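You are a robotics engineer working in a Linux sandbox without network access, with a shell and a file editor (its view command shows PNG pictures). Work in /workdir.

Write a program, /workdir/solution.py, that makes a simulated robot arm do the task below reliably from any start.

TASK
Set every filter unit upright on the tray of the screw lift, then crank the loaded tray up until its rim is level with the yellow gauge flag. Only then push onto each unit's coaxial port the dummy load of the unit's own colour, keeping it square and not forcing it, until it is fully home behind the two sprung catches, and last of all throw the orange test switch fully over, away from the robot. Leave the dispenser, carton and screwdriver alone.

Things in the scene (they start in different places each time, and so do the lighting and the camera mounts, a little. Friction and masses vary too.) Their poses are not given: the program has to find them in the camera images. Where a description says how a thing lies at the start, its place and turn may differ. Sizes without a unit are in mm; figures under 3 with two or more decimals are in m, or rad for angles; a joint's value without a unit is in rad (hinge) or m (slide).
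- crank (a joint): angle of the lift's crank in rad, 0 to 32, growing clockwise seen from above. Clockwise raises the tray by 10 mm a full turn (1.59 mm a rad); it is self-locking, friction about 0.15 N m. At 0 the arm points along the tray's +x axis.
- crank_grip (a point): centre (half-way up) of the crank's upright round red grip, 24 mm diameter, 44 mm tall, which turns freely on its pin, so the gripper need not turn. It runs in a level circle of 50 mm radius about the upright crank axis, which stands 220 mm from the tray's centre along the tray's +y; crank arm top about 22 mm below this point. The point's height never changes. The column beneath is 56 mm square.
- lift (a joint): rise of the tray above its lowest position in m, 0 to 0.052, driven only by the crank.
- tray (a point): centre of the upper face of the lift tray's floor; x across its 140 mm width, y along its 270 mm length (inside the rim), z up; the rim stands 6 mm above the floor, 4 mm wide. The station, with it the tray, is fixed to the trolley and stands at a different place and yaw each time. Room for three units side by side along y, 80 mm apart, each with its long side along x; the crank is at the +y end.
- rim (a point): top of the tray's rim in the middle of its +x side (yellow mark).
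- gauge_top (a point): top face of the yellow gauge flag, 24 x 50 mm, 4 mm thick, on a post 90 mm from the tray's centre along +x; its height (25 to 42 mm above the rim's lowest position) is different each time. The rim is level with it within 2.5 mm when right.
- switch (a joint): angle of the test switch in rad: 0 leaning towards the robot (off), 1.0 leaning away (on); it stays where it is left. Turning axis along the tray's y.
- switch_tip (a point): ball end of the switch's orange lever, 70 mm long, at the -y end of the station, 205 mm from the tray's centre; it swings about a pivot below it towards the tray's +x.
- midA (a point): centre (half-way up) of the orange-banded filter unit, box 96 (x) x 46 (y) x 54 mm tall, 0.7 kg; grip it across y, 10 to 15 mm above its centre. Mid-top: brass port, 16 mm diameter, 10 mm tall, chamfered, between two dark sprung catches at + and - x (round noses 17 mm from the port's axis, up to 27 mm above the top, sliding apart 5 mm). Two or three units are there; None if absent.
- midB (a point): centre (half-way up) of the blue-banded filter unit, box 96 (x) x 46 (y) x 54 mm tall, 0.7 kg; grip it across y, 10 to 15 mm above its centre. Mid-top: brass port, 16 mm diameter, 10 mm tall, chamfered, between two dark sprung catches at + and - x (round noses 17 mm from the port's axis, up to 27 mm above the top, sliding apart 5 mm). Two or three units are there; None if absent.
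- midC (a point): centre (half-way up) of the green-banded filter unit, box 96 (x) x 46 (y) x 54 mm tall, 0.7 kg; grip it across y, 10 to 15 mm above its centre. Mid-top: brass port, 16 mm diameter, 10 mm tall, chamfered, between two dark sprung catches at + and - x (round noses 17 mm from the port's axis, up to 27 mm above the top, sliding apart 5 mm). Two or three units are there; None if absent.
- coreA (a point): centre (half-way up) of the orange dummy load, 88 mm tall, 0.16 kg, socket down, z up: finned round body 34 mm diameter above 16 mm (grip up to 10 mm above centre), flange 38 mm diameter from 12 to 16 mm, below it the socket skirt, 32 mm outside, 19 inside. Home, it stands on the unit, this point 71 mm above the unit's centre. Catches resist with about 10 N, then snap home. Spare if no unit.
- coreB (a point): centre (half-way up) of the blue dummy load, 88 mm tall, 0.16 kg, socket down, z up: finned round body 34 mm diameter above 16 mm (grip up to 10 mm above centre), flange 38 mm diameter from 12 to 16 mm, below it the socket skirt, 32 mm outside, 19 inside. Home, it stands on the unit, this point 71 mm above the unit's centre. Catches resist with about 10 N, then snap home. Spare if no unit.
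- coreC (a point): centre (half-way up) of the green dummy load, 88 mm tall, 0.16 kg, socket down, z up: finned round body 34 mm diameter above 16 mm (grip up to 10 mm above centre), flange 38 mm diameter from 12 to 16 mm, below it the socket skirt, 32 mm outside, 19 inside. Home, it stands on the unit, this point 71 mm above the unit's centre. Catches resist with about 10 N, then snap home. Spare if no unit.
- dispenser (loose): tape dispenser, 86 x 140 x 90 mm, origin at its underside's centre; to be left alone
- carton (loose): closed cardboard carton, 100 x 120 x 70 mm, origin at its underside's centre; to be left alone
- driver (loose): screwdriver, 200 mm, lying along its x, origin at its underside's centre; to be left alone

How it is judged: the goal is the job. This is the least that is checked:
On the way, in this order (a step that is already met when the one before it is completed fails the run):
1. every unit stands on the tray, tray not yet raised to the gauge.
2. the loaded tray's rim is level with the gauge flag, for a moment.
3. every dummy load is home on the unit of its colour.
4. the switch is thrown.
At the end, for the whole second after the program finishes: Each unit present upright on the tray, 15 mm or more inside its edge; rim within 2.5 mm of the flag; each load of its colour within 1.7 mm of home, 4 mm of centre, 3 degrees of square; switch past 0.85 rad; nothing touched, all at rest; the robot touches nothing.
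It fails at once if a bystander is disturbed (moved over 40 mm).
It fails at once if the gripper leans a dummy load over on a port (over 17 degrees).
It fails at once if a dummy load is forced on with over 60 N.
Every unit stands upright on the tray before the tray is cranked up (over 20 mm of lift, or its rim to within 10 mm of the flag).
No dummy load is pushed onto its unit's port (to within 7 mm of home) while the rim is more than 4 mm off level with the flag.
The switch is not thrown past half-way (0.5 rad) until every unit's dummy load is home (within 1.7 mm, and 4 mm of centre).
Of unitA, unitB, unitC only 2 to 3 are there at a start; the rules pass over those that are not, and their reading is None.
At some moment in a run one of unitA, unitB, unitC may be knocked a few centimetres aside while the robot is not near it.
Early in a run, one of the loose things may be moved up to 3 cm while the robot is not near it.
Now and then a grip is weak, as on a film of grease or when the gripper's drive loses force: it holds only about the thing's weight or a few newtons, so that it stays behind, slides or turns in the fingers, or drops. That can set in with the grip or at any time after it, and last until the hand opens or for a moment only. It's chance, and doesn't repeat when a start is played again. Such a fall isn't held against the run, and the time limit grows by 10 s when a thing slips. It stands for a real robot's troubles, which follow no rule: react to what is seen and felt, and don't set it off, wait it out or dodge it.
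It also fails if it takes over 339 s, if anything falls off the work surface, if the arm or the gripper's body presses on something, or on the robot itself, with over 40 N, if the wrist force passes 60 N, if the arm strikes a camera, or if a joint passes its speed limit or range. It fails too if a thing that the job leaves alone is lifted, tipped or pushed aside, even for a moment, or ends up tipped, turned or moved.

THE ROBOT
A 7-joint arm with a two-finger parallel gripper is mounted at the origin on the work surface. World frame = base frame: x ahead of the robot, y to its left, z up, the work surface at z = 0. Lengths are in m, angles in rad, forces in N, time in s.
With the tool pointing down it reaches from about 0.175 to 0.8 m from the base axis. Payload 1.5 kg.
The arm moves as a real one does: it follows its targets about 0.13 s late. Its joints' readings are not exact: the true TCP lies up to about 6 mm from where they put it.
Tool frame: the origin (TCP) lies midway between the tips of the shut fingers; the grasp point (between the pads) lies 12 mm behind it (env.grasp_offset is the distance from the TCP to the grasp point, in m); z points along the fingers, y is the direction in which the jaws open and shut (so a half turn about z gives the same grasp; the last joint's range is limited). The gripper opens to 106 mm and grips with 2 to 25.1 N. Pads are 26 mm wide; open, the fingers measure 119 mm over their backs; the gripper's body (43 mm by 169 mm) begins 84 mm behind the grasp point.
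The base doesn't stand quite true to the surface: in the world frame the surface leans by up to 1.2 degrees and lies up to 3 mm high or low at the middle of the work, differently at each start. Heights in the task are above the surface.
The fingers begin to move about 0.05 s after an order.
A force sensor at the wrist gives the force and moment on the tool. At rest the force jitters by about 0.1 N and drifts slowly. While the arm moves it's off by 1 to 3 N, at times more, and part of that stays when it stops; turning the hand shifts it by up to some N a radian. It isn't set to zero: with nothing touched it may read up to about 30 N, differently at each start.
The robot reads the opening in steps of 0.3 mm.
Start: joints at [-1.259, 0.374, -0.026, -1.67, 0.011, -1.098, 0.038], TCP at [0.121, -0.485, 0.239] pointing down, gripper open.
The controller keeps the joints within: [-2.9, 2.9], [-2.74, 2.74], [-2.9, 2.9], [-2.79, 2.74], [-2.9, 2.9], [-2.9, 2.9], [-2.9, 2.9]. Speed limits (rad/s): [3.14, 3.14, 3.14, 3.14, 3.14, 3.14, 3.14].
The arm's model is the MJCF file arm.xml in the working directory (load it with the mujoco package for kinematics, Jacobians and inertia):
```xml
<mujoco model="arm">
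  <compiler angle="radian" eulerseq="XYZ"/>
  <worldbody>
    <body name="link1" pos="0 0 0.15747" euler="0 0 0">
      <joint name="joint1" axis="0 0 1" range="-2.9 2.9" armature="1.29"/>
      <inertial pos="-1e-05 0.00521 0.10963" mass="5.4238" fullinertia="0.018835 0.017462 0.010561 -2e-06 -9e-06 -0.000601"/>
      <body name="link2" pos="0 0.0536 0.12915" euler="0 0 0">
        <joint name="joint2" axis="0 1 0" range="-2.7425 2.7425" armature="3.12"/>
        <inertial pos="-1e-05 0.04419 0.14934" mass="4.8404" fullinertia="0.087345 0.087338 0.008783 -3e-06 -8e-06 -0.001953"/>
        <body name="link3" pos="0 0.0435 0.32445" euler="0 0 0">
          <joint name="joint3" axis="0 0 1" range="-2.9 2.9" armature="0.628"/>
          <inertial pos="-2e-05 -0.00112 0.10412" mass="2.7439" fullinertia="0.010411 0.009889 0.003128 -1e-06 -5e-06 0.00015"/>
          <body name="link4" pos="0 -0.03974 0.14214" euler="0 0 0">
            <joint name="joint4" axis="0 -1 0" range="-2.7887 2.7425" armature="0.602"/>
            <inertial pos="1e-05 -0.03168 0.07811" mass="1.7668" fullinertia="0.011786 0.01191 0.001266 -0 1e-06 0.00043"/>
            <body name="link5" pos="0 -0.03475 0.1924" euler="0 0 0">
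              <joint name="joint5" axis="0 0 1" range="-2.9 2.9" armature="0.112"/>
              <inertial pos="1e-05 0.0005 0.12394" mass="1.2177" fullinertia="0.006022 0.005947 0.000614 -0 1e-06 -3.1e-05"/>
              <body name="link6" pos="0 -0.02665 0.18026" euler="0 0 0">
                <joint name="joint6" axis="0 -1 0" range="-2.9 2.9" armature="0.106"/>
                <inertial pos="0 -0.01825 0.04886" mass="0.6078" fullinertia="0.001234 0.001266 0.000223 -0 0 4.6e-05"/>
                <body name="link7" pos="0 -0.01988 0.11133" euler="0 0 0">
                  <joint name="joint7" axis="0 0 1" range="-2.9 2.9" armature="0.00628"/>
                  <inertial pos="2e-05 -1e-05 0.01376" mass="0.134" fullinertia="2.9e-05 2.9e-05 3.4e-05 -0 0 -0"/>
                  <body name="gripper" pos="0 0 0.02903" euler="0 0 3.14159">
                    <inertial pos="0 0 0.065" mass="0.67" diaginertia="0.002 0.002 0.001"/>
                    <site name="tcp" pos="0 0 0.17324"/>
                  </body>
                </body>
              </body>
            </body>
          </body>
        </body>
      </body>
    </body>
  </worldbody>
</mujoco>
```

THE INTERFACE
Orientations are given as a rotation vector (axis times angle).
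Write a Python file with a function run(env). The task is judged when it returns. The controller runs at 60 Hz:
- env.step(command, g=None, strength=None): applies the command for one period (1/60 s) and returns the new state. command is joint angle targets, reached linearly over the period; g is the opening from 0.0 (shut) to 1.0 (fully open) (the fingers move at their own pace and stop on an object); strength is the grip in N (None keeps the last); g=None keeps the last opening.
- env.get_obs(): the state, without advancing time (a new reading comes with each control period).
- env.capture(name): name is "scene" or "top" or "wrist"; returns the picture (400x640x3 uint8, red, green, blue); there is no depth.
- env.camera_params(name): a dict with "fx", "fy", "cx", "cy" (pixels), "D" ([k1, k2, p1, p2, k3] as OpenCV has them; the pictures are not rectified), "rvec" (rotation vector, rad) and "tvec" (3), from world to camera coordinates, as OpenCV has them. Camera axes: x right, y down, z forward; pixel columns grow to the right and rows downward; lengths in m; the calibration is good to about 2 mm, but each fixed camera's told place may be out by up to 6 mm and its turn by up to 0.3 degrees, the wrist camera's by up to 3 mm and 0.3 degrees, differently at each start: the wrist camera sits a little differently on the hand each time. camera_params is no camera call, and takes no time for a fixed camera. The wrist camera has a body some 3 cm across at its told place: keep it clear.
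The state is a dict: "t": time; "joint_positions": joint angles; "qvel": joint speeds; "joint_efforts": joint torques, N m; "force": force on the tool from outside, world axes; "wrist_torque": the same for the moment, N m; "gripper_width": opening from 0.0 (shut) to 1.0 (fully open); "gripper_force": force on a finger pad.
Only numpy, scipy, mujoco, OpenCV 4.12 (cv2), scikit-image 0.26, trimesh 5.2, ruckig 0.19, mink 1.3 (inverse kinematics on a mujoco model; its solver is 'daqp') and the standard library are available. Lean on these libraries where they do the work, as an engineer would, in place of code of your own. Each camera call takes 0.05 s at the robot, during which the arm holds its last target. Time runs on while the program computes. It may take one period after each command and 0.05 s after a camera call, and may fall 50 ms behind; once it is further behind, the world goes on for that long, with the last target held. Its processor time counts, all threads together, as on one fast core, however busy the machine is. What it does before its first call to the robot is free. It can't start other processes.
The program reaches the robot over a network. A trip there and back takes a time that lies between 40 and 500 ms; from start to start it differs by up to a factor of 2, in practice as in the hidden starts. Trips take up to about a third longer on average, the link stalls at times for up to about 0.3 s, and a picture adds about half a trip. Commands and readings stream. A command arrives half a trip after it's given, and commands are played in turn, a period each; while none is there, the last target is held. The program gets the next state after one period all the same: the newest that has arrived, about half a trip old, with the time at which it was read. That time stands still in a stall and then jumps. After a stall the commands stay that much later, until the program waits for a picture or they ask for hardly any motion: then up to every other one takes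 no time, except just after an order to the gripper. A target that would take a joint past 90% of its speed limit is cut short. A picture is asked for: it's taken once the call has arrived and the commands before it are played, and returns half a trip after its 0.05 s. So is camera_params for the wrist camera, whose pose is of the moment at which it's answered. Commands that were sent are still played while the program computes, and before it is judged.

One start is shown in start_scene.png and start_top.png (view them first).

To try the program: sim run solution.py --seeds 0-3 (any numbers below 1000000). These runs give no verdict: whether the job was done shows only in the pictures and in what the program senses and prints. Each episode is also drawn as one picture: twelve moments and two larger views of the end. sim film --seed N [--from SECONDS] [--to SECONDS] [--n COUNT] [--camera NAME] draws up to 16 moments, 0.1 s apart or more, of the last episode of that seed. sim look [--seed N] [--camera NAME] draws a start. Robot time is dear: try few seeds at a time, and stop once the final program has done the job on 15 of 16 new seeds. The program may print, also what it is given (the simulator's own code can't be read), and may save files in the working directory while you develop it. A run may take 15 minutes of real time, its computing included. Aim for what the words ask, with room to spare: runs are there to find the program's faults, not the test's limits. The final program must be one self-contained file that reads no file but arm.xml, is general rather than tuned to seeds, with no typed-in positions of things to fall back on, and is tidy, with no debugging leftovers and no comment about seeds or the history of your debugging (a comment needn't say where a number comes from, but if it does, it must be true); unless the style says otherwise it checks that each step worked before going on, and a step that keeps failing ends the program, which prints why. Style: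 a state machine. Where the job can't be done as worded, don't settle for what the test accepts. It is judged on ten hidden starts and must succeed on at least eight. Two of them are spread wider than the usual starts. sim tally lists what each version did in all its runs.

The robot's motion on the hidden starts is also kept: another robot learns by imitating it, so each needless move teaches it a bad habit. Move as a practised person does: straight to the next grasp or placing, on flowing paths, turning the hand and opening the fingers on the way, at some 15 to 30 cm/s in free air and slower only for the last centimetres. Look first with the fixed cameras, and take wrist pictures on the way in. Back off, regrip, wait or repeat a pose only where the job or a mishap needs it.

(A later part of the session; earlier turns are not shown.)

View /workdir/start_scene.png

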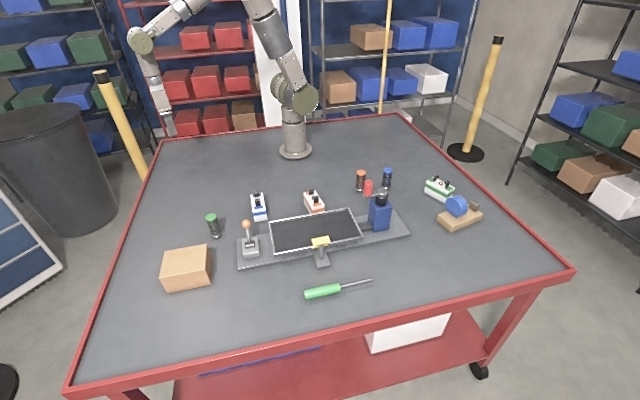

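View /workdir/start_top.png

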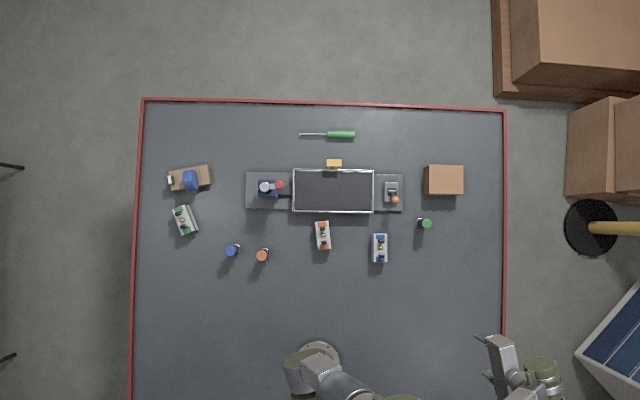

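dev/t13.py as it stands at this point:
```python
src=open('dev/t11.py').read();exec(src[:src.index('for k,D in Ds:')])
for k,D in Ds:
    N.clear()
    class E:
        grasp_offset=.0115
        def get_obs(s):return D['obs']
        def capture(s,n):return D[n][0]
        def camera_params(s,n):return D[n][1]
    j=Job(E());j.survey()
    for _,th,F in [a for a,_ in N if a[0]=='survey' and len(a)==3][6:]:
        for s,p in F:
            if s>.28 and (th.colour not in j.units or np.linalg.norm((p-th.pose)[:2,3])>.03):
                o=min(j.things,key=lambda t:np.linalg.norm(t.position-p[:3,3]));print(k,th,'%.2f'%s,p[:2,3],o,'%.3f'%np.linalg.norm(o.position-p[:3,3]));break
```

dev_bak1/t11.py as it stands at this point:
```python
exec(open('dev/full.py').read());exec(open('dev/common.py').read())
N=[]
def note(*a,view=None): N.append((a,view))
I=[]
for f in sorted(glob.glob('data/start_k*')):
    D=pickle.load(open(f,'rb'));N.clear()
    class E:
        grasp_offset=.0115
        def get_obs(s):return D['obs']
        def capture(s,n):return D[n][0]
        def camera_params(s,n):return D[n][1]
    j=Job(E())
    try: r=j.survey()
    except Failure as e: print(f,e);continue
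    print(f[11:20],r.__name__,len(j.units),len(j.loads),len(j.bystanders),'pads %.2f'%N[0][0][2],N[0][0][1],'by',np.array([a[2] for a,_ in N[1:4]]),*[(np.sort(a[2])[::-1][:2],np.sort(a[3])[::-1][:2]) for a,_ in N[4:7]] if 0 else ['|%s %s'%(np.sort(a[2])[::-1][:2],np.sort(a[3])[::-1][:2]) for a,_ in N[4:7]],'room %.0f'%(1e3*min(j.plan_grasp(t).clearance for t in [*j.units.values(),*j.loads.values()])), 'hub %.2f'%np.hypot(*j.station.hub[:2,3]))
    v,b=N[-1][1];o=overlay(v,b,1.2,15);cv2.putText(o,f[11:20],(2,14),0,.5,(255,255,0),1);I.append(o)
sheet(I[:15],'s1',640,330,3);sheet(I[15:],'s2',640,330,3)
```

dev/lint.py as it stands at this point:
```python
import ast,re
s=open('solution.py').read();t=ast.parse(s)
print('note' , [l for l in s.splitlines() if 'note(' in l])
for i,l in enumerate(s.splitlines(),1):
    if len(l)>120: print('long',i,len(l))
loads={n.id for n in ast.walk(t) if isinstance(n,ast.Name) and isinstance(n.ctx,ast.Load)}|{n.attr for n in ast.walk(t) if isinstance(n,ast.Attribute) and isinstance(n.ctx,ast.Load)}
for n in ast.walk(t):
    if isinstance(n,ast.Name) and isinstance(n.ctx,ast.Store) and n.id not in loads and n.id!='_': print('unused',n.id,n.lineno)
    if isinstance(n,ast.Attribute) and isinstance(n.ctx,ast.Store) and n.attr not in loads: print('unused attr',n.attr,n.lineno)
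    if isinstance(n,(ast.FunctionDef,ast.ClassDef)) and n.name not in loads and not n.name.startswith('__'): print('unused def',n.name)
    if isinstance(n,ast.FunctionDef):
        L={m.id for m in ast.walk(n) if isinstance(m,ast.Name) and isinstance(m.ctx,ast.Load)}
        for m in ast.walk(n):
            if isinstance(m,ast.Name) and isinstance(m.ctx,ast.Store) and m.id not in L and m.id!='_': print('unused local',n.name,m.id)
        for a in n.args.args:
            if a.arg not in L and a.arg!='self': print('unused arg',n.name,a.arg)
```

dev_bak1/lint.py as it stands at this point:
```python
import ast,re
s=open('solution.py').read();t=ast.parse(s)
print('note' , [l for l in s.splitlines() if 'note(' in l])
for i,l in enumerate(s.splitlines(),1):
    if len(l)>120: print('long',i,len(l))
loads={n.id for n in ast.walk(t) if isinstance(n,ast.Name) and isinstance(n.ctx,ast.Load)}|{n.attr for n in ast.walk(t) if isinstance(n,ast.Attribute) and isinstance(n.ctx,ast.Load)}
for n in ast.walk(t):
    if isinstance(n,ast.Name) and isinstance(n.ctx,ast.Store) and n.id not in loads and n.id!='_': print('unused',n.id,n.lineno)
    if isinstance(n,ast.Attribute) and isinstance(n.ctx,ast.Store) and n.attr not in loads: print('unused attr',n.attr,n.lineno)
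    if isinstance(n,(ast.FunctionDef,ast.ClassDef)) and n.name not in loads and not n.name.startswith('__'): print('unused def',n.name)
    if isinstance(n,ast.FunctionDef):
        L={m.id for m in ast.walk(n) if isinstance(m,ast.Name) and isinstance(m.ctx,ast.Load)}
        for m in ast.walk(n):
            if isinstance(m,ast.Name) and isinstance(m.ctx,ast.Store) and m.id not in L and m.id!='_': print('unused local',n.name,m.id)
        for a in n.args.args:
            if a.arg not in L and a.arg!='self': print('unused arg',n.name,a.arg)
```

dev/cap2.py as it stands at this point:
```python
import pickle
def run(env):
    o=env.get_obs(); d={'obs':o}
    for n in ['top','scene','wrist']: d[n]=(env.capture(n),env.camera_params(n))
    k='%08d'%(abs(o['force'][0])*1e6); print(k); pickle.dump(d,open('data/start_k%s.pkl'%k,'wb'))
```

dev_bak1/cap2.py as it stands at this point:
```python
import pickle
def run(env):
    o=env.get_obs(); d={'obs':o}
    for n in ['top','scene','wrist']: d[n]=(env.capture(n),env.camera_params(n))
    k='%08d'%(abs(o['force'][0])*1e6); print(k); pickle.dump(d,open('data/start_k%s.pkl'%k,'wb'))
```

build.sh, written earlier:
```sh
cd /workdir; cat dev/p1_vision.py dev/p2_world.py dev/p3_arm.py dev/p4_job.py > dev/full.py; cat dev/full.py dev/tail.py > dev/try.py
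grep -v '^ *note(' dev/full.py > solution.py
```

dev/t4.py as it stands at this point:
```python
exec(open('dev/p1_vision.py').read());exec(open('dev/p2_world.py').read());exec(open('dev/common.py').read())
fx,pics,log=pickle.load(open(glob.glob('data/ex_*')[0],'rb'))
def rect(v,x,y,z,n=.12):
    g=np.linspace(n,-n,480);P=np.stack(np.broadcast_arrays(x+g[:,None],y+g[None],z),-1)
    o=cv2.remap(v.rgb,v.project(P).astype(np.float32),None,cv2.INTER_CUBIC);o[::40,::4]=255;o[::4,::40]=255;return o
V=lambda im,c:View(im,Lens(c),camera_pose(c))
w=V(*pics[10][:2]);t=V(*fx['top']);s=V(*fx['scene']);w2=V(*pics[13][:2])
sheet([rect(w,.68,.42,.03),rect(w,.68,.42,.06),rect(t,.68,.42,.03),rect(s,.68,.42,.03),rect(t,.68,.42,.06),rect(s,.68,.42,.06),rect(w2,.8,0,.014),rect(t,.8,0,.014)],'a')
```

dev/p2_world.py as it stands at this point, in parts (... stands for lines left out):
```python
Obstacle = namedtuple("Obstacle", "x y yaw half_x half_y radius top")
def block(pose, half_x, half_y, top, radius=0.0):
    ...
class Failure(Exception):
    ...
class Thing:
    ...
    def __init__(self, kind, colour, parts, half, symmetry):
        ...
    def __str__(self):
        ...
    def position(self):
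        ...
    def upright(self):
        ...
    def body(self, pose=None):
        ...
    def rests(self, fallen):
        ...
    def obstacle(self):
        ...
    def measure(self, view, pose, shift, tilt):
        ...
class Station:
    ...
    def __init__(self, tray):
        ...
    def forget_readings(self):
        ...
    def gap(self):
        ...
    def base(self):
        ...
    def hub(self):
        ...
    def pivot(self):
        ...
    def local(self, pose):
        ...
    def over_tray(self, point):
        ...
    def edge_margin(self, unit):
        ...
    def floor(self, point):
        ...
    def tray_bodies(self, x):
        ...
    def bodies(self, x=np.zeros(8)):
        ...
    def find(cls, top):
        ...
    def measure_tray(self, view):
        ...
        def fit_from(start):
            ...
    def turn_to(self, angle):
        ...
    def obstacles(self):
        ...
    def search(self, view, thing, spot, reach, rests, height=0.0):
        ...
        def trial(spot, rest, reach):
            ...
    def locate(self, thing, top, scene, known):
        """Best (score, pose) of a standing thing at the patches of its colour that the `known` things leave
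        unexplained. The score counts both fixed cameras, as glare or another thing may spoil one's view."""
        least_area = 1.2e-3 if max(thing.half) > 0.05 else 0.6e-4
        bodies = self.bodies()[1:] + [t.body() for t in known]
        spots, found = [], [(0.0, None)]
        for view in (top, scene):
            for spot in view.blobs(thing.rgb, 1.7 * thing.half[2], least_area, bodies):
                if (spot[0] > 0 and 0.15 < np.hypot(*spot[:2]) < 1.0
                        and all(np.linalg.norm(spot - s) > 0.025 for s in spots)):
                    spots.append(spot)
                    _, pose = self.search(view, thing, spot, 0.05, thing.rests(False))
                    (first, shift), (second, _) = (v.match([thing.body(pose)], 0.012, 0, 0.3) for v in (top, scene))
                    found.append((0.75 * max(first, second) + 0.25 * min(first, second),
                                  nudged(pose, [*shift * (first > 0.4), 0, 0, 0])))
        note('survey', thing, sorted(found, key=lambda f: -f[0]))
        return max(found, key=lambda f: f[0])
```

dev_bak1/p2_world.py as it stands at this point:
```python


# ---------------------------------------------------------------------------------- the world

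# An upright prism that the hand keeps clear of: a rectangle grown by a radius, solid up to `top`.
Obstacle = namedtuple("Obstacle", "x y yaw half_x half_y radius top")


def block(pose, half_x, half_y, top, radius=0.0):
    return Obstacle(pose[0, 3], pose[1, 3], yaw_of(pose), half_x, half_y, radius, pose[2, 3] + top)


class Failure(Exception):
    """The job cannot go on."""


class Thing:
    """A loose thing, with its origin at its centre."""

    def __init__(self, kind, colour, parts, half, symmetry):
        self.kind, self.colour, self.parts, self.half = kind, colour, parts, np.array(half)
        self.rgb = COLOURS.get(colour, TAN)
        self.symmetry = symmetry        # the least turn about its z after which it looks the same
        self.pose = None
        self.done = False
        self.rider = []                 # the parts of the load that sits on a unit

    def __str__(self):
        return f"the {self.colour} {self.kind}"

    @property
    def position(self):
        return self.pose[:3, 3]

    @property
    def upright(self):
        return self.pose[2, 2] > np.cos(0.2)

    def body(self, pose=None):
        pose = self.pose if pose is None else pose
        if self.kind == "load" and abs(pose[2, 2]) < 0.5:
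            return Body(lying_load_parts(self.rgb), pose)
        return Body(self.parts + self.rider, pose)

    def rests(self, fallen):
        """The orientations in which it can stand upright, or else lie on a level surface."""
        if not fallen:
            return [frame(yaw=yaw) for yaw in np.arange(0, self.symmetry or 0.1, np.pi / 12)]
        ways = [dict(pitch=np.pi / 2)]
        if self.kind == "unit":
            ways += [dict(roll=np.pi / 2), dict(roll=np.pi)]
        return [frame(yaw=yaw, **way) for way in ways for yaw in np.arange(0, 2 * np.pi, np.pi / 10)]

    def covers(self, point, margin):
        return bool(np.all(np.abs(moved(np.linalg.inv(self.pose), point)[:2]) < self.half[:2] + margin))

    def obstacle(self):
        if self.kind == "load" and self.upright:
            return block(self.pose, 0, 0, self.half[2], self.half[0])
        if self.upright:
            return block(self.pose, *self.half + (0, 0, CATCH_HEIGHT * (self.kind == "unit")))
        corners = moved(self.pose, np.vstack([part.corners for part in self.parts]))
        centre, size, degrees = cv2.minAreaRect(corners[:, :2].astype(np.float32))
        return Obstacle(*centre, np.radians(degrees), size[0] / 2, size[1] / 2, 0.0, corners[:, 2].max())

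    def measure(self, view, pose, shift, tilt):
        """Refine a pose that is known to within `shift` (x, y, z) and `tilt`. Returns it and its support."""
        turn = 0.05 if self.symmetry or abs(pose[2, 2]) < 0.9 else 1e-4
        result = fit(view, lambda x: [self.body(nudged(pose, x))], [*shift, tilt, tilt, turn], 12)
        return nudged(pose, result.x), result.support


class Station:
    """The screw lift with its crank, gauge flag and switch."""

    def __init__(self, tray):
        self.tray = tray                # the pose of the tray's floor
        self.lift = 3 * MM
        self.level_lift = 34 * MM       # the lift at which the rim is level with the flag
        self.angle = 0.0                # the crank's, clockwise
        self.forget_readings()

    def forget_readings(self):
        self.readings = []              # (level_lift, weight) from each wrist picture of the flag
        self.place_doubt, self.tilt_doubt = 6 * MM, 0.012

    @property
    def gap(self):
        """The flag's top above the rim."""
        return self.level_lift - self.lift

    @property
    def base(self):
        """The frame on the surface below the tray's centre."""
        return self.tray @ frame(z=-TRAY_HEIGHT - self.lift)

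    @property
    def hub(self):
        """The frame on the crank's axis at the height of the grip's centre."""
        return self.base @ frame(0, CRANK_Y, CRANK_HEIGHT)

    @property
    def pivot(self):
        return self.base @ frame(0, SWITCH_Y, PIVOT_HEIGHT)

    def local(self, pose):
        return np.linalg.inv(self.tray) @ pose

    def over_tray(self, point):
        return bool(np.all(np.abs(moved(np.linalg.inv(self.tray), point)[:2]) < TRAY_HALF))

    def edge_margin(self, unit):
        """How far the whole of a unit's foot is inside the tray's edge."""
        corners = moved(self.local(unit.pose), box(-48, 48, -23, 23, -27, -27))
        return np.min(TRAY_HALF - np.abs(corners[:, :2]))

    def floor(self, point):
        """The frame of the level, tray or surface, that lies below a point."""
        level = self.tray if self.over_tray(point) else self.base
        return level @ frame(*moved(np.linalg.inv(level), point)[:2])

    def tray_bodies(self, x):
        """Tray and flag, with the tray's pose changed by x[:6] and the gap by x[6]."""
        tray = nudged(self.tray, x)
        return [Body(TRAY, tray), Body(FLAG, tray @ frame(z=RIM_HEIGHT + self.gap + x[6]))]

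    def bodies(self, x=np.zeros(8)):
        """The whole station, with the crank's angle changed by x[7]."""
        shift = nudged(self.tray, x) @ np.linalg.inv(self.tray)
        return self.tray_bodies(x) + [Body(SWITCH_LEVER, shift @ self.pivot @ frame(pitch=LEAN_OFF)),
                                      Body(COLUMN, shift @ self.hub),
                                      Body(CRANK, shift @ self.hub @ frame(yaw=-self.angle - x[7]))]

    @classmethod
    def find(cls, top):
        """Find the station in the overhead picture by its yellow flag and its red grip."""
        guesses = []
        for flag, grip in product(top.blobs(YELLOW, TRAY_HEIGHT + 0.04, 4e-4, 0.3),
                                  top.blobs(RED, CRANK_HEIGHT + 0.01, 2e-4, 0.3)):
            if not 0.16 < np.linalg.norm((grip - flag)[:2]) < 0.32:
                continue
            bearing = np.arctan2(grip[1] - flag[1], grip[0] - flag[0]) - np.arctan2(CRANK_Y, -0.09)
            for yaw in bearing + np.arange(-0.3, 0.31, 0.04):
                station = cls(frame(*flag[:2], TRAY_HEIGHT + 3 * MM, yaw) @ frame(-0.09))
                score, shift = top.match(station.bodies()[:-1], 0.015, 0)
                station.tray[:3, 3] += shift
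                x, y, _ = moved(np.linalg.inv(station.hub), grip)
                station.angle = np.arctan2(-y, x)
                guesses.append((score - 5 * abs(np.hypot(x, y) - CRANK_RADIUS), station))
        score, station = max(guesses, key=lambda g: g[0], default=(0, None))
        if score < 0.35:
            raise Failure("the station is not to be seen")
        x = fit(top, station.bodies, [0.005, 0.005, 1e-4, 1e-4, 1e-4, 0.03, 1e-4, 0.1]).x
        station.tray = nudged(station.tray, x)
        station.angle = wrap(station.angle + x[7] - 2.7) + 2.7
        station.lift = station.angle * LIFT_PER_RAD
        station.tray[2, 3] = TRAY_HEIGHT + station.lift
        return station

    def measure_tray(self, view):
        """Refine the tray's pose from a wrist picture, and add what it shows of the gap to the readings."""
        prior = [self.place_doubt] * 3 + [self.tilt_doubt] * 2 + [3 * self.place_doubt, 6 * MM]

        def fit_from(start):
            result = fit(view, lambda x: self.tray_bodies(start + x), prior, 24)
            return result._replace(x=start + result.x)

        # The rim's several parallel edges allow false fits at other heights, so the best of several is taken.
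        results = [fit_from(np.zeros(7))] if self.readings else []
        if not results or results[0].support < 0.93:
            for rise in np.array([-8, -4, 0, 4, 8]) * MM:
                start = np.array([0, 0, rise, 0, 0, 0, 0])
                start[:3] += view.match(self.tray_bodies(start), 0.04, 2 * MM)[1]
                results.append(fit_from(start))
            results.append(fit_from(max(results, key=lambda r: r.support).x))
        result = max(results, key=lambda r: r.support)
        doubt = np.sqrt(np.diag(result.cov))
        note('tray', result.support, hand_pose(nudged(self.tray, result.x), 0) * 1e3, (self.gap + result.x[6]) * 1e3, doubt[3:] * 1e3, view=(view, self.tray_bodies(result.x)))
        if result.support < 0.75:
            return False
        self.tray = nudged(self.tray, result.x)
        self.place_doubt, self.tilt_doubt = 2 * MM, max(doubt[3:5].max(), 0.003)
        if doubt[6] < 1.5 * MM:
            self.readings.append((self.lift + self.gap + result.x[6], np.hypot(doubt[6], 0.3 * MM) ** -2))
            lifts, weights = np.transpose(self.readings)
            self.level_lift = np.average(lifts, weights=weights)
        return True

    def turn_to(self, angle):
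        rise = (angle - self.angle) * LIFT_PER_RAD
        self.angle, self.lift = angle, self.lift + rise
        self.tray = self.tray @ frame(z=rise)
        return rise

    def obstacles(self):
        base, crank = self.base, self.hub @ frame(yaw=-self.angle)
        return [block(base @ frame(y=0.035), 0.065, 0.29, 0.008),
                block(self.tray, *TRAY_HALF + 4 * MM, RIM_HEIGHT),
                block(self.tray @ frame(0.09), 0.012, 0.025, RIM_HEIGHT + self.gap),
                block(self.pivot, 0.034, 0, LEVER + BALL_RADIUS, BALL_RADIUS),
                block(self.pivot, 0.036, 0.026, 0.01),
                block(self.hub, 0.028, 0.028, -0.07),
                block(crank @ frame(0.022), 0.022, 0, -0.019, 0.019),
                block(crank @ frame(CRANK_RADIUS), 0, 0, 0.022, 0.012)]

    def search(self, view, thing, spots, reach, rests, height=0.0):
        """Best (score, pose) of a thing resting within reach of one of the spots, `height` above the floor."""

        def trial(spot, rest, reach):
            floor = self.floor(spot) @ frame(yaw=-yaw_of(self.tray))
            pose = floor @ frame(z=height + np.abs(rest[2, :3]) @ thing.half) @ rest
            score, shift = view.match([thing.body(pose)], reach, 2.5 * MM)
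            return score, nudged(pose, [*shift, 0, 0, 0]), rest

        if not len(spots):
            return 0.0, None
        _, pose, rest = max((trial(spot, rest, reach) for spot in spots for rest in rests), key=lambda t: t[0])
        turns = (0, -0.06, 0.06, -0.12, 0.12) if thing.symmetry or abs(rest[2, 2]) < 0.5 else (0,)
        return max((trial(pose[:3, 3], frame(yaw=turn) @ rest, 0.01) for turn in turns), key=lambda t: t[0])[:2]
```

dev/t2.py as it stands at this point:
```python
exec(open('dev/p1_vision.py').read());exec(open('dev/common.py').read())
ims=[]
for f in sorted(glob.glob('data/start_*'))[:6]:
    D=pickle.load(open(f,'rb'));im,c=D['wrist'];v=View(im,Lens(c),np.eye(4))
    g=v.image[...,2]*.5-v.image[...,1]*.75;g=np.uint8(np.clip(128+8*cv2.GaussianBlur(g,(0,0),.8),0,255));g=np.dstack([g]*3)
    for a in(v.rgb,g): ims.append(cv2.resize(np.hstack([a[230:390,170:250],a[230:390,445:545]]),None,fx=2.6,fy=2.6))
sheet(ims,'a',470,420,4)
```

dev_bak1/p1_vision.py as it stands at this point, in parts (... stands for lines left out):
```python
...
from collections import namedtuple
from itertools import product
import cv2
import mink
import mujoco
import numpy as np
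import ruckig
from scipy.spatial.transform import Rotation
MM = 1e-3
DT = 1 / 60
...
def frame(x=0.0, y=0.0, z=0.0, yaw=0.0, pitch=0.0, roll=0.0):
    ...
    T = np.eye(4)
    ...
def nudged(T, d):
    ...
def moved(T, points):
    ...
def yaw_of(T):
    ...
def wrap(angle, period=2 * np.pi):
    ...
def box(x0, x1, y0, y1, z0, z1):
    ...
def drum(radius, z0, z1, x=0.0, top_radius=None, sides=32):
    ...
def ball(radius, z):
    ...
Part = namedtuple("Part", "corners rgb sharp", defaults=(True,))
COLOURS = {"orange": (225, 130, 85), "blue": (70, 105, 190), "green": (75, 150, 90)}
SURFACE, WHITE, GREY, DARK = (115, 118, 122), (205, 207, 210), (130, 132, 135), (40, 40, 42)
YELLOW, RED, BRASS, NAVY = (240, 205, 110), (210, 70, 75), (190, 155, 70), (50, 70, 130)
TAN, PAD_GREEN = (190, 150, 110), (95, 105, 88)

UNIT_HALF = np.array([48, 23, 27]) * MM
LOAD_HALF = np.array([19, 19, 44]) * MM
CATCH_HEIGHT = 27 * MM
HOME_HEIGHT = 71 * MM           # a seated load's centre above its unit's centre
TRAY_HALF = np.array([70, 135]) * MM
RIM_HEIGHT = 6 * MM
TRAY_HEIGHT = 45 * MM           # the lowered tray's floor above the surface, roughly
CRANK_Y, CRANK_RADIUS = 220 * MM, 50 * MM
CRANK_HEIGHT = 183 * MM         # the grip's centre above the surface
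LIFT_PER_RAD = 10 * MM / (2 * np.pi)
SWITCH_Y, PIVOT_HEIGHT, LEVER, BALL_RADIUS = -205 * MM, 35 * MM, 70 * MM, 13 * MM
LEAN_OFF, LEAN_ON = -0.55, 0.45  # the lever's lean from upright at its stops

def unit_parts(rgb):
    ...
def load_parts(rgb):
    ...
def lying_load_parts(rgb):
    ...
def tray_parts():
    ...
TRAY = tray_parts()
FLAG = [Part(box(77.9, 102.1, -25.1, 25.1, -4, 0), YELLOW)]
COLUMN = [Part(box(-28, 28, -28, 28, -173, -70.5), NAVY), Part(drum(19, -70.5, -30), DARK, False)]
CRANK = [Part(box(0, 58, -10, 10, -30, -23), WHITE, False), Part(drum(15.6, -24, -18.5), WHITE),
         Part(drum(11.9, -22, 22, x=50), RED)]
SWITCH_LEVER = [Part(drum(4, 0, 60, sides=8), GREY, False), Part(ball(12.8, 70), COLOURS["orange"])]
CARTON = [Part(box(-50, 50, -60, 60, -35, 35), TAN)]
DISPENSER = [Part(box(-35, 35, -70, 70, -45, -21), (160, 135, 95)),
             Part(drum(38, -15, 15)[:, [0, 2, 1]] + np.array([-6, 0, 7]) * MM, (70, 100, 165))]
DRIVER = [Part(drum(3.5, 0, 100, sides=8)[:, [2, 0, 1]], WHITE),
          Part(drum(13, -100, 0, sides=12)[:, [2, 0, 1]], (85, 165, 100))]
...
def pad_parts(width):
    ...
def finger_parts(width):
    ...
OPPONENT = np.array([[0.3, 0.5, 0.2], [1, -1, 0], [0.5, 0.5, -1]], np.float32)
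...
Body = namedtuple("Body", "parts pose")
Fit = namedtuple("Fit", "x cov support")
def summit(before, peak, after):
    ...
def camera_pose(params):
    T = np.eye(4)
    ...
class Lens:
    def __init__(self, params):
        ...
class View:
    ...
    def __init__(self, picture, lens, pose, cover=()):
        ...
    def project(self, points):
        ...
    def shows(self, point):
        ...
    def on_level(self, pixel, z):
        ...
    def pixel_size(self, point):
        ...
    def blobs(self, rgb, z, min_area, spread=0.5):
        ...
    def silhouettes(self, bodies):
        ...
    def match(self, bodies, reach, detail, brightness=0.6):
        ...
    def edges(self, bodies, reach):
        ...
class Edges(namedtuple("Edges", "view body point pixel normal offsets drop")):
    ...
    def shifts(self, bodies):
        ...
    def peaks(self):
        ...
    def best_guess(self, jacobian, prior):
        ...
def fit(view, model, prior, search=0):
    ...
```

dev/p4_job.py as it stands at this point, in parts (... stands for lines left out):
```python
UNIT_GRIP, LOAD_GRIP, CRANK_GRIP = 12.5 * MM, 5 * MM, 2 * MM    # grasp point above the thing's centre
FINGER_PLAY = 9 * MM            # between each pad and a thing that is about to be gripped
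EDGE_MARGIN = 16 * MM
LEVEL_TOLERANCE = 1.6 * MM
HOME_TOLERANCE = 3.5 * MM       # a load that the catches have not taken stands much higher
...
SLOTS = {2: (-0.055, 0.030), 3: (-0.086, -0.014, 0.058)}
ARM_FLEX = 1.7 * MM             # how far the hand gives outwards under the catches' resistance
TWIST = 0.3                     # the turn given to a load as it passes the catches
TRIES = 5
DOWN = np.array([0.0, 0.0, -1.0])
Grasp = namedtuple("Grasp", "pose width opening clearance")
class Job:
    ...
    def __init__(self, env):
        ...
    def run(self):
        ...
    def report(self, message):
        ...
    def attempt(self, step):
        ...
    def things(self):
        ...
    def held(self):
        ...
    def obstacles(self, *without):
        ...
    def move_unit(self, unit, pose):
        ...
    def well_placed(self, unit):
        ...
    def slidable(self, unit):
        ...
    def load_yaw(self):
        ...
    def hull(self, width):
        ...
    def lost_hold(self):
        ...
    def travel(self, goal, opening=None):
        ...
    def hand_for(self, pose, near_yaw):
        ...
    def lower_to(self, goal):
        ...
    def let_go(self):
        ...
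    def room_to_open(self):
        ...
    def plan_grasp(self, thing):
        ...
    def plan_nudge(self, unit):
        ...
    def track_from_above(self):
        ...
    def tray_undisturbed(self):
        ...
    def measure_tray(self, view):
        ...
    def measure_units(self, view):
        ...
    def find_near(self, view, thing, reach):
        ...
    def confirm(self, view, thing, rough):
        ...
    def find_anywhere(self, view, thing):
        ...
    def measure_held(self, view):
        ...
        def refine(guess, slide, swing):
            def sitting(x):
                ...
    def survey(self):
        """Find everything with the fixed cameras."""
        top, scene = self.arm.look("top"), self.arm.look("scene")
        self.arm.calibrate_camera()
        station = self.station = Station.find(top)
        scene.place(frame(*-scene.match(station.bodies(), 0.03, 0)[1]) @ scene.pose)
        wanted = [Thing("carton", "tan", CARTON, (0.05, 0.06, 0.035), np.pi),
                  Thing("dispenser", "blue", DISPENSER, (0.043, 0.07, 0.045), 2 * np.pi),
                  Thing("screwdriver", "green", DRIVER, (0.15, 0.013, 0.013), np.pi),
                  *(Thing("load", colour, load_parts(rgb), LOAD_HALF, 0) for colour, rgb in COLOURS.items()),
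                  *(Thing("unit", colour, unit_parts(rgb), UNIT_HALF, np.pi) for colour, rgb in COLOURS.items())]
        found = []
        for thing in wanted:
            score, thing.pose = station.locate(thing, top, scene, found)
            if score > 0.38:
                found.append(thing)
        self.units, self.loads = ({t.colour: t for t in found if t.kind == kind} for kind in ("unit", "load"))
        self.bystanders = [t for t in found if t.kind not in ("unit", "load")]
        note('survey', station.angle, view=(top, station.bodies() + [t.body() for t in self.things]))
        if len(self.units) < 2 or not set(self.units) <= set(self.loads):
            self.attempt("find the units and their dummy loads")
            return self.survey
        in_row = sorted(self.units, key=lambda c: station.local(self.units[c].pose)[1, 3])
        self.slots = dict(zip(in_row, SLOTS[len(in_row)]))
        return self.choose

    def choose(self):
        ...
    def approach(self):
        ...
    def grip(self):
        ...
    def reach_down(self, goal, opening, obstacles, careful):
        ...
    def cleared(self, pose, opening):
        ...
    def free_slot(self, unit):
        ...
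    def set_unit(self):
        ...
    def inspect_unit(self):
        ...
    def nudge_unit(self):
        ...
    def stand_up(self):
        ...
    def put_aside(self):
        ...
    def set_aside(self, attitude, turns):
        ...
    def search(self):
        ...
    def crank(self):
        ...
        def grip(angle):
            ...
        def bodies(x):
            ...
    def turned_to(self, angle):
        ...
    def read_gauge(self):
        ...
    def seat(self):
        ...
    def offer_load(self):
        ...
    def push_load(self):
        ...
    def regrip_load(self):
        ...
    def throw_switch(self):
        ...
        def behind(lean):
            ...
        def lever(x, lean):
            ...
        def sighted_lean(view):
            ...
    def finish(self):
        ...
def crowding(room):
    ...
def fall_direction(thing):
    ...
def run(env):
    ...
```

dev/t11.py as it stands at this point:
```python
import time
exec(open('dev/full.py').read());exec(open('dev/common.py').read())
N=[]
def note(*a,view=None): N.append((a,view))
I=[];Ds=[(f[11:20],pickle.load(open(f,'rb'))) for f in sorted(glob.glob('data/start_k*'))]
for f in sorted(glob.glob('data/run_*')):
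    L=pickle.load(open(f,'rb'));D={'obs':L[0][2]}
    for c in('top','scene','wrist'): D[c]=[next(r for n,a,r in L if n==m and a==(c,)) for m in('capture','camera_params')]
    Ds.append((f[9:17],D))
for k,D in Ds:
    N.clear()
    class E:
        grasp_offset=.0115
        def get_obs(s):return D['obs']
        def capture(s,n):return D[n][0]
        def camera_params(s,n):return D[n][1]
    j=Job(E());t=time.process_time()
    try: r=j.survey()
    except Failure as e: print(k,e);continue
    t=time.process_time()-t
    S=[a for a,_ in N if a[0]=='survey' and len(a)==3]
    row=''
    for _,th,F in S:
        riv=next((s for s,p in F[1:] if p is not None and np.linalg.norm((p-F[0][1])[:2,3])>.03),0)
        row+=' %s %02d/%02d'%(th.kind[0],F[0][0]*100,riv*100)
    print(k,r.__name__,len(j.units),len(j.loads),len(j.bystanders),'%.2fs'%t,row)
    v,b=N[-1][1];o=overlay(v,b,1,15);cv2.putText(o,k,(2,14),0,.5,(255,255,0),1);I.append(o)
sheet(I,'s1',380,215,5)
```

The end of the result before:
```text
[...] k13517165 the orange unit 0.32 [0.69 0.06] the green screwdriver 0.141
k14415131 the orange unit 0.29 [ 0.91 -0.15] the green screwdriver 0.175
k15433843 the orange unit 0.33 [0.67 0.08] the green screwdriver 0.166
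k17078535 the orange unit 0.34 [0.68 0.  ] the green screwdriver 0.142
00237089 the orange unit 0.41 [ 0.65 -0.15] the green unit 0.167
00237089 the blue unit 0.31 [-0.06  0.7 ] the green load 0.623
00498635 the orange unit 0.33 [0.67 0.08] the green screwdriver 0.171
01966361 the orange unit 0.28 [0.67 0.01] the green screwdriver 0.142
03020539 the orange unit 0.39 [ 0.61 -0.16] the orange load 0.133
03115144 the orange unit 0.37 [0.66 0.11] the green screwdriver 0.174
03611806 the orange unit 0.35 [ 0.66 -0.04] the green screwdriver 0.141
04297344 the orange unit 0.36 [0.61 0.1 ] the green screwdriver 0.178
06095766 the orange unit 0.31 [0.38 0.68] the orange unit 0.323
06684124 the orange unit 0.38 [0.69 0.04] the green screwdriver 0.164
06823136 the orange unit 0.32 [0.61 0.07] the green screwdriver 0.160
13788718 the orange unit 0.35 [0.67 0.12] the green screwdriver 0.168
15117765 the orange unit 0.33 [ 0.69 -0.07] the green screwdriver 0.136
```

```bash
cd /workdir && python - <<'EOF'
exec(open('dev/ed.py').read())
sub('p2_world.py',("bodies = self.bodies()[1:] + [t.body() for t in known]","bodies = self.bodies() + [t.body() for t in known]"))
EOF
sh dev/build.sh; python dev/t13.py; python dev/t11.py | awk '{print $1,$2,$3,$4,$5,$6,$8,$10,$12,$20,$22,$24}' | column -c 200; python dev/lint.py
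```

```text
k00844146 the blue unit 0.29 [-0.06  0.7 ] the blue unit 0.641
k00893188 the orange unit 0.29 [ 0.46 -0.7 ] the green load 0.282
k01058301 the orange unit 0.30 [ 0.91 -0.15] the green screwdriver 0.191
k01716909 the orange unit 0.32 [ 0.7  -0.47] the tan carton 0.041
k03121793 the orange unit 0.30 [0.52 0.69] the orange unit 0.190
k03738279 the orange unit 0.29 [0.54 0.67] the blue dispenser 0.326
k04618026 the orange unit 0.28 [0.14 0.69] the blue load 0.425
k07256187 the orange unit 0.35 [0.6  0.28] the blue dispenser 0.176
k10838709 the orange unit 0.30 [ 0.92 -0.14] the green screwdriver 0.149
k14415131 the orange unit 0.29 [ 0.91 -0.15] the green screwdriver 0.175
k15433843 the orange unit 0.29 [ 0.92 -0.18] the green screwdriver 0.208
00237089 the orange unit 0.41 [ 0.65 -0.15] the green unit 0.167
00237089 the blue unit 0.31 [-0.06  0.7 ] the green load 0.623
03020539 the orange unit 0.39 [ 0.61 -0.16] the orange load 0.133
06095766 the orange unit 0.31 [0.38 0.68] the orange unit 0.323
note []
unused attr target_position 640
unused attr max_velocity 641
unused attr max_acceleration 641
unused attr max_jerk 641
bash: column: command not found
```

```bash
cd /workdir && cat > dev/e19.py <<'EOF'
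exec(open('dev/ed.py').read())
s=open('dev/p2_world.py').read();s=s[:s.index("        for view in (top, scene):")]
s+='''        for view in (top, scene):
            for spot in view.blobs(thing.rgb, 1.7 * thing.half[2], least_area, bodies):
                if (spot[0] < 0 or not 0.15 < np.hypot(*spot[:2]) < 1.0
                        or any(np.linalg.norm(spot - s) < 0.025 for s in spots)):
                    continue
                spots.append(spot)
                _, pose = self.search(view, thing, spot, 0.05, thing.rests(False))
                if not self.over_plate(pose[:3, 3]):
                    (first, shift), (second, _) = (v.match([thing.body(pose)], 0.012, 0, 0.3) for v in (top, scene))
                    found.append((0.75 * max(first, second) + 0.25 * min(first, second),
                                  nudged(pose, [*shift * (first > 0.4), 0, 0, 0])))
        note('survey', thing, sorted(found, key=lambda f: -f[0]))
        return max(found, key=lambda f: f[0])
'''
open('dev/p2_world.py','w').write(s)
sub('p2_world.py',("    def edge_margin(self",'''    def over_plate(self, point):
        return bool(np.all(np.abs(moved(np.linalg.inv(self.plate), point)[:2]) < PLATE_HALF))

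    def edge_margin(self'''),
('''    @property
    def hub(self):''','''    @property
    def plate(self):
        return self.base @ frame(y=PLATE_Y)

    @property
    def hub(self):'''),
("base, crank = self.base, self.hub @ frame(yaw=-self.angle)","crank = self.hub @ frame(yaw=-self.angle)"),
("block(base @ frame(y=0.035), 0.065, 0.29, 0.008)","block(self.plate, *PLATE_HALF, 0.008)"))
sub('p1_vision.py',("RIM_HEIGHT = 6 * MM\n","PLATE_Y, PLATE_HALF = 35 * MM, np.array([65, 290]) * MM     # the plate on which the station is built\nRIM_HEIGHT = 6 * MM\n"))
sub('p4_job.py',("if score > 0.38:\n                found","if score > 0.39:\n                found"))
EOF
python dev/e19.py; sh dev/build.sh; python dev/t13.py; python dev/t11.py | awk '{print $1,$2,$3,$4,$5,$6,$8,$10,$12,$14,$16,$18,$20,$22,$24}'; python dev/lint.py; sim run dev/cap2.py --seeds 230-259 | grep -c printed
```

```text
k00844146 the blue unit 0.29 [-0.06  0.7 ] the blue unit 0.641
k00893188 the orange unit 0.29 [ 0.46 -0.7 ] the green load 0.282
k01058301 the orange unit 0.30 [ 0.91 -0.15] the green screwdriver 0.191
k01716909 the orange unit 0.32 [ 0.7  -0.47] the tan carton 0.041
k03121793 the orange unit 0.30 [0.52 0.69] the orange unit 0.190
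k03738279 the orange unit 0.29 [0.54 0.67] the blue dispenser 0.326
k04618026 the orange unit 0.28 [0.14 0.69] the blue load 0.425
k07256187 the orange unit 0.29 [ 0.32 -0.68] the orange unit 0.354
k10838709 the orange unit 0.30 [ 0.92 -0.14] the green screwdriver 0.149
k14415131 the orange unit 0.29 [ 0.91 -0.15] the green screwdriver 0.175
k15433843 the orange unit 0.29 [ 0.92 -0.18] the green screwdriver 0.208
00237089 the blue unit 0.31 [-0.06  0.7 ] the green load 0.623
06095766 the orange unit 0.31 [0.38 0.68] the orange unit 0.323
k00196854 choose 3 3 3 0.82s 89/33 71/49 89/35 86/66 90/51 73/47 79/22 71/00 69/00
k00648028 choose 3 3 3 1.21s 71/40 87/52 89/34 90/63 86/52 81/37 68/00 75/23 65/00
k00844146 choose 2 3 3 0.86s 93/36 74/48 88/37 93/63 89/47 87/00 79/08 51/29 00/00
k00893188 choose 3 3 3 1.15s 76/44 86/49 90/38 86/63 89/57 84/45 78/29 74/00 65/00
k01058301 choose 2 3 3 1.21s 90/42 87/51 86/43 91/55 91/50 86/00 75/30 78/00 00/00
k01356795 choose 3 3 3 1.22s 77/43 87/44 90/45 92/60 91/57 80/36 79/06 79/00 60/00
k01716909 choose 3 3 3 1.34s 91/34 85/49 86/43 92/64 93/56 84/43 76/31 79/00 60/00
k01840796 choose 2 3 3 0.87s 78/41 83/38 88/37 92/57 89/23 85/39 73/06 09/00 68/00
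k02762406 choose 2 3 3 0.95s 89/39 86/49 86/40 89/04 91/54 87/37 05/00 74/00 71/00
k03121793 choose 2 3 3 1.14s 90/32 78/47 85/41 90/63 88/00 80/40 75/30 00/00 56/00
k03219401 choose 3 3 3 0.85s 93/36 71/48 89/34 78/63 91/52 88/32 66/00 67/18 68/00
k03738279 choose 2 3 3 1.10s 90/41 79/52 84/35 89/41 86/53 76/34 28/07 76/00 69/00
k04059830 choose 2 3 3 1.15s 86/44 87/47 83/42 91/67 91/00 87/40 70/00 00/00 70/00
k04618026 choose 2 3 3 0.85s 89/27 73/40 90/00 92/60 65/23 81/46 76/28 00/00 69/00
k05918071 choose 3 3 3 1.07s 87/43 82/48 86/00 91/59 91/49 82/44 74/26 71/00 67/00
k06194321 choose 2 3 3 0.96s 90/41 80/48 82/39 91/68 91/00 89/42 81/08 00/00 63/00
k07256187 choose 2 3 3 1.20s 82/38 88/43 90/44 89/55 88/51 88/00 70/28 73/00 00/00
k07406182 choose 2 3 3 1.03s 91/36 87/44 78/39 91/64 88/10 87/47 80/26 04/00 73/00
k07509902 choose 3 3 3 1.07s 93/44 85/50 83/27 91/60 91/53 87/48 77/27 65/00 72/00
k07718581 choose 2 3 3 1.07s 93/39 87/51 84/41 91/64 92/21 87/42 82/25 00/00 58/26
k08253543 choose 2 3 3 1.01s 86/42 82/51 89/36 87/58 88/52 86/00 74/00 69/00 00/00
k08719899 choose 3 3 3 1.05s 83/35 72/48 87/00 93/61 91/50 86/41 71/00 61/00 61/00
k08807670 choose 2 3 3 1.05s 86/38 82/50 86/36 81/61 84/53 84/00 75/06 71/00 00/00
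k09328490 choose 2 3 3 0.87s 87/39 85/47 86/39 88/64 91/50 89/36 00/00 71/17 72/00
k10838709 choose 3 3 3 1.10s 80/41 87/48 86/36 87/52 91/58 87/38 67/30 73/00 61/00
k12030244 choose 3 3 3 1.02s 91/40 72/51 90/00 84/61 92/47 68/40 73/25 74/00 71/00
k13517165 choose 3 3 3 0.95s 81/37 83/50 88/00 87/57 91/57 79/37 72/26 75/00 50/00
k14415131 choose 2 3 3 1.32s 81/43 87/49 89/42 87/60 90/51 85/00 80/28 58/00 00/00
k15433843 choose 2 3 3 1.03s 89/26 75/51 83/31 85/61 91/52 75/00 78/28 56/10 00/00
k17078535 choose 3 3 3 1.13s 84/41 81/41 82/36 90/54 84/54 85/44 70/00 78/00 67/00
00237089 choose 3 3 3 1.07s 78/35 85/44 88/00 92/63 82/56 76/42 82/00 78/30 67/00
00498635 choose 3 3 3 0.92s 94/36 73/53 90/34 90/56 91/50 82/40 80/07 77/00 46/00
01966361 choose 2 3 3 1.15s 89/38 78/45 81/00 83/59 91/56 85/00 73/24 75/00 00/00
03020539 choose 3 3 3 1.14s 87/32 73/43 89/38 92/62 77/45 88/53 65/00 75/00 71/00
03115144 choose 3 3 3 0.99s 91/28 80/43 84/36 91/60 81/48 85/39 80/00 70/00 61/00
03611806 choose 3 3 3 0.97s 92/40 78/59 86/35 91/58 91/42 86/38 79/06 71/14 70/00
04297344 choose 2 3 3 0.80s 91/35 76/51 81/00 85/61 91/00 75/44 79/25 00/00 62/00
06095766 choose 3 3 3 1.27s 89/37 74/49 89/38 92/60 88/54 80/35 72/31 59/19 72/00
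06684124 choose 3 3 3 0.90s 92/27 74/44 87/40 92/67 84/53 79/38 75/00 65/00 69/00
06758138 choose 3 3 3 0.99s 88/38 74/34 90/31 90/63 72/55 76/53 79/06 73/00 72/00
06823136 choose 2 3 3 0.97s 87/39 78/46 80/37 88/36 90/52 82/43 24/00 71/00 68/00
13788718 choose 2 3 3 1.08s 81/41 86/48 87/00 92/67 91/51 73/00 69/26 69/00 00/00
15117765 choose 3 3 3 0.96s 86/42 83/42 85/38 83/64 88/50 79/43 68/00 66/00 63/00
note []
unused attr target_position 650
unused attr max_velocity 651
unused attr max_acceleration 651
unused attr max_jerk 651
30
```

```bash
cd /workdir && mkdir -p data/old && for f in $(ls -t data/start_k* | tail -n +31); do mv $f data/old/; done; sed -i "s/for f in sorted(glob.glob('data\/run_\*')):/for f in []:/" dev/t11.py; python dev/t11.py | awk '{print $1,$2,$3,$4,$5,$6,$8,$10,$12,$14,$16,$18,$20,$22,$24}'
```

View /workdir/pics/s1.png

```text
k00104779 choose 2 3 3 1.16s 88/39 76/47 82/39 92/62 88/51 90/00 67/24 63/00 00/00
k00108452 choose 3 3 3 1.20s 90/46 84/52 84/00 88/64 87/51 84/42 77/31 76/00 66/00
k00288520 choose 3 3 3 1.01s 75/39 87/45 90/00 88/60 86/55 87/48 78/00 79/00 59/00
k00463268 choose 2 3 3 1.18s 68/42 87/50 90/00 86/54 90/53 87/00 79/28 66/00 00/00
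k01081234 choose 3 3 3 1.30s 86/36 76/54 85/00 90/62 88/48 79/44 77/00 73/00 61/00
k01168564 choose 2 3 3 1.44s 87/42 87/49 84/43 91/63 91/00 87/45 80/31 00/00 72/00
k02091834 choose 3 3 3 1.43s 89/36 82/53 83/38 90/61 91/47 80/43 79/34 76/00 58/00
k02625689 choose 2 3 3 1.05s 89/35 79/45 90/39 92/48 87/50 85/37 29/27 77/22 72/00
k03733752 choose 2 3 3 1.02s 88/41 78/47 78/37 92/63 89/00 84/40 74/22 00/00 71/00
k03836241 choose 2 3 3 0.89s 89/35 77/48 79/00 85/58 93/51 82/00 80/00 68/00 00/00
k05451295 choose 2 3 3 0.92s 84/44 84/49 89/00 88/57 86/00 78/34 76/28 00/00 53/00
k05563365 choose 3 3 3 1.00s 82/38 88/42 90/00 89/63 88/58 87/35 79/00 77/00 54/00
k05851041 choose 2 3 3 0.79s 90/00 73/49 85/00 89/59 91/51 84/00 66/19 63/00 00/00
k05929973 choose 2 3 3 0.92s 89/34 77/53 87/00 91/52 92/48 86/00 75/06 64/22 00/00
k06931255 choose 3 3 3 1.07s 93/36 68/44 88/00 87/54 82/55 87/45 79/34 69/00 67/00
k07020434 choose 3 3 3 1.15s 73/47 88/44 90/41 89/63 89/58 88/48 78/24 77/00 74/00
k08276430 choose 2 3 3 0.86s 89/35 73/49 90/41 90/60 92/00 89/48 70/00 00/00 73/00
k08413865 choose 2 3 3 0.99s 89/34 69/51 89/38 89/61 89/44 87/00 79/35 58/00 00/00
k08827039 choose 3 3 3 0.85s 90/26 76/51 87/00 91/60 90/47 74/40 66/00 58/00 70/00
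k09589155 choose 3 3 3 0.98s 83/42 88/54 89/43 77/63 90/52 88/46 79/00 68/00 68/00
k10123575 choose 3 3 3 0.99s 82/37 83/41 89/36 91/64 87/50 87/45 81/00 63/00 65/00
k10982803 choose 3 3 3 1.13s 81/43 86/52 90/34 90/53 92/60 84/50 78/17 71/00 67/00
k11586556 choose 3 3 3 1.14s 88/38 78/50 83/33 91/63 91/44 78/45 71/00 65/00 69/00
k12356850 choose 2 3 3 0.94s 87/30 78/38 85/00 90/57 77/00 81/37 63/22 00/00 71/00
k12672476 choose 3 3 3 1.24s 84/39 85/48 82/39 84/60 91/51 87/47 78/28 78/00 65/00
k12774906 choose 2 3 3 0.98s 92/39 76/49 91/41 91/63 90/52 86/00 78/28 68/00 00/00
k14738245 choose 2 3 3 1.00s 79/41 88/40 89/35 92/65 81/53 81/40 27/16 77/00 61/00
k15758671 choose 3 3 3 0.98s 91/32 76/48 89/40 86/59 90/37 87/43 73/24 56/00 55/00
k16950376 choose 2 3 3 0.99s 85/39 80/45 77/00 91/63 89/00 82/44 77/08 00/00 66/00
k17282523 choose 3 3 3 1.04s 90/33 73/52 89/35 85/58 91/50 80/52 76/27 76/00 72/00
```

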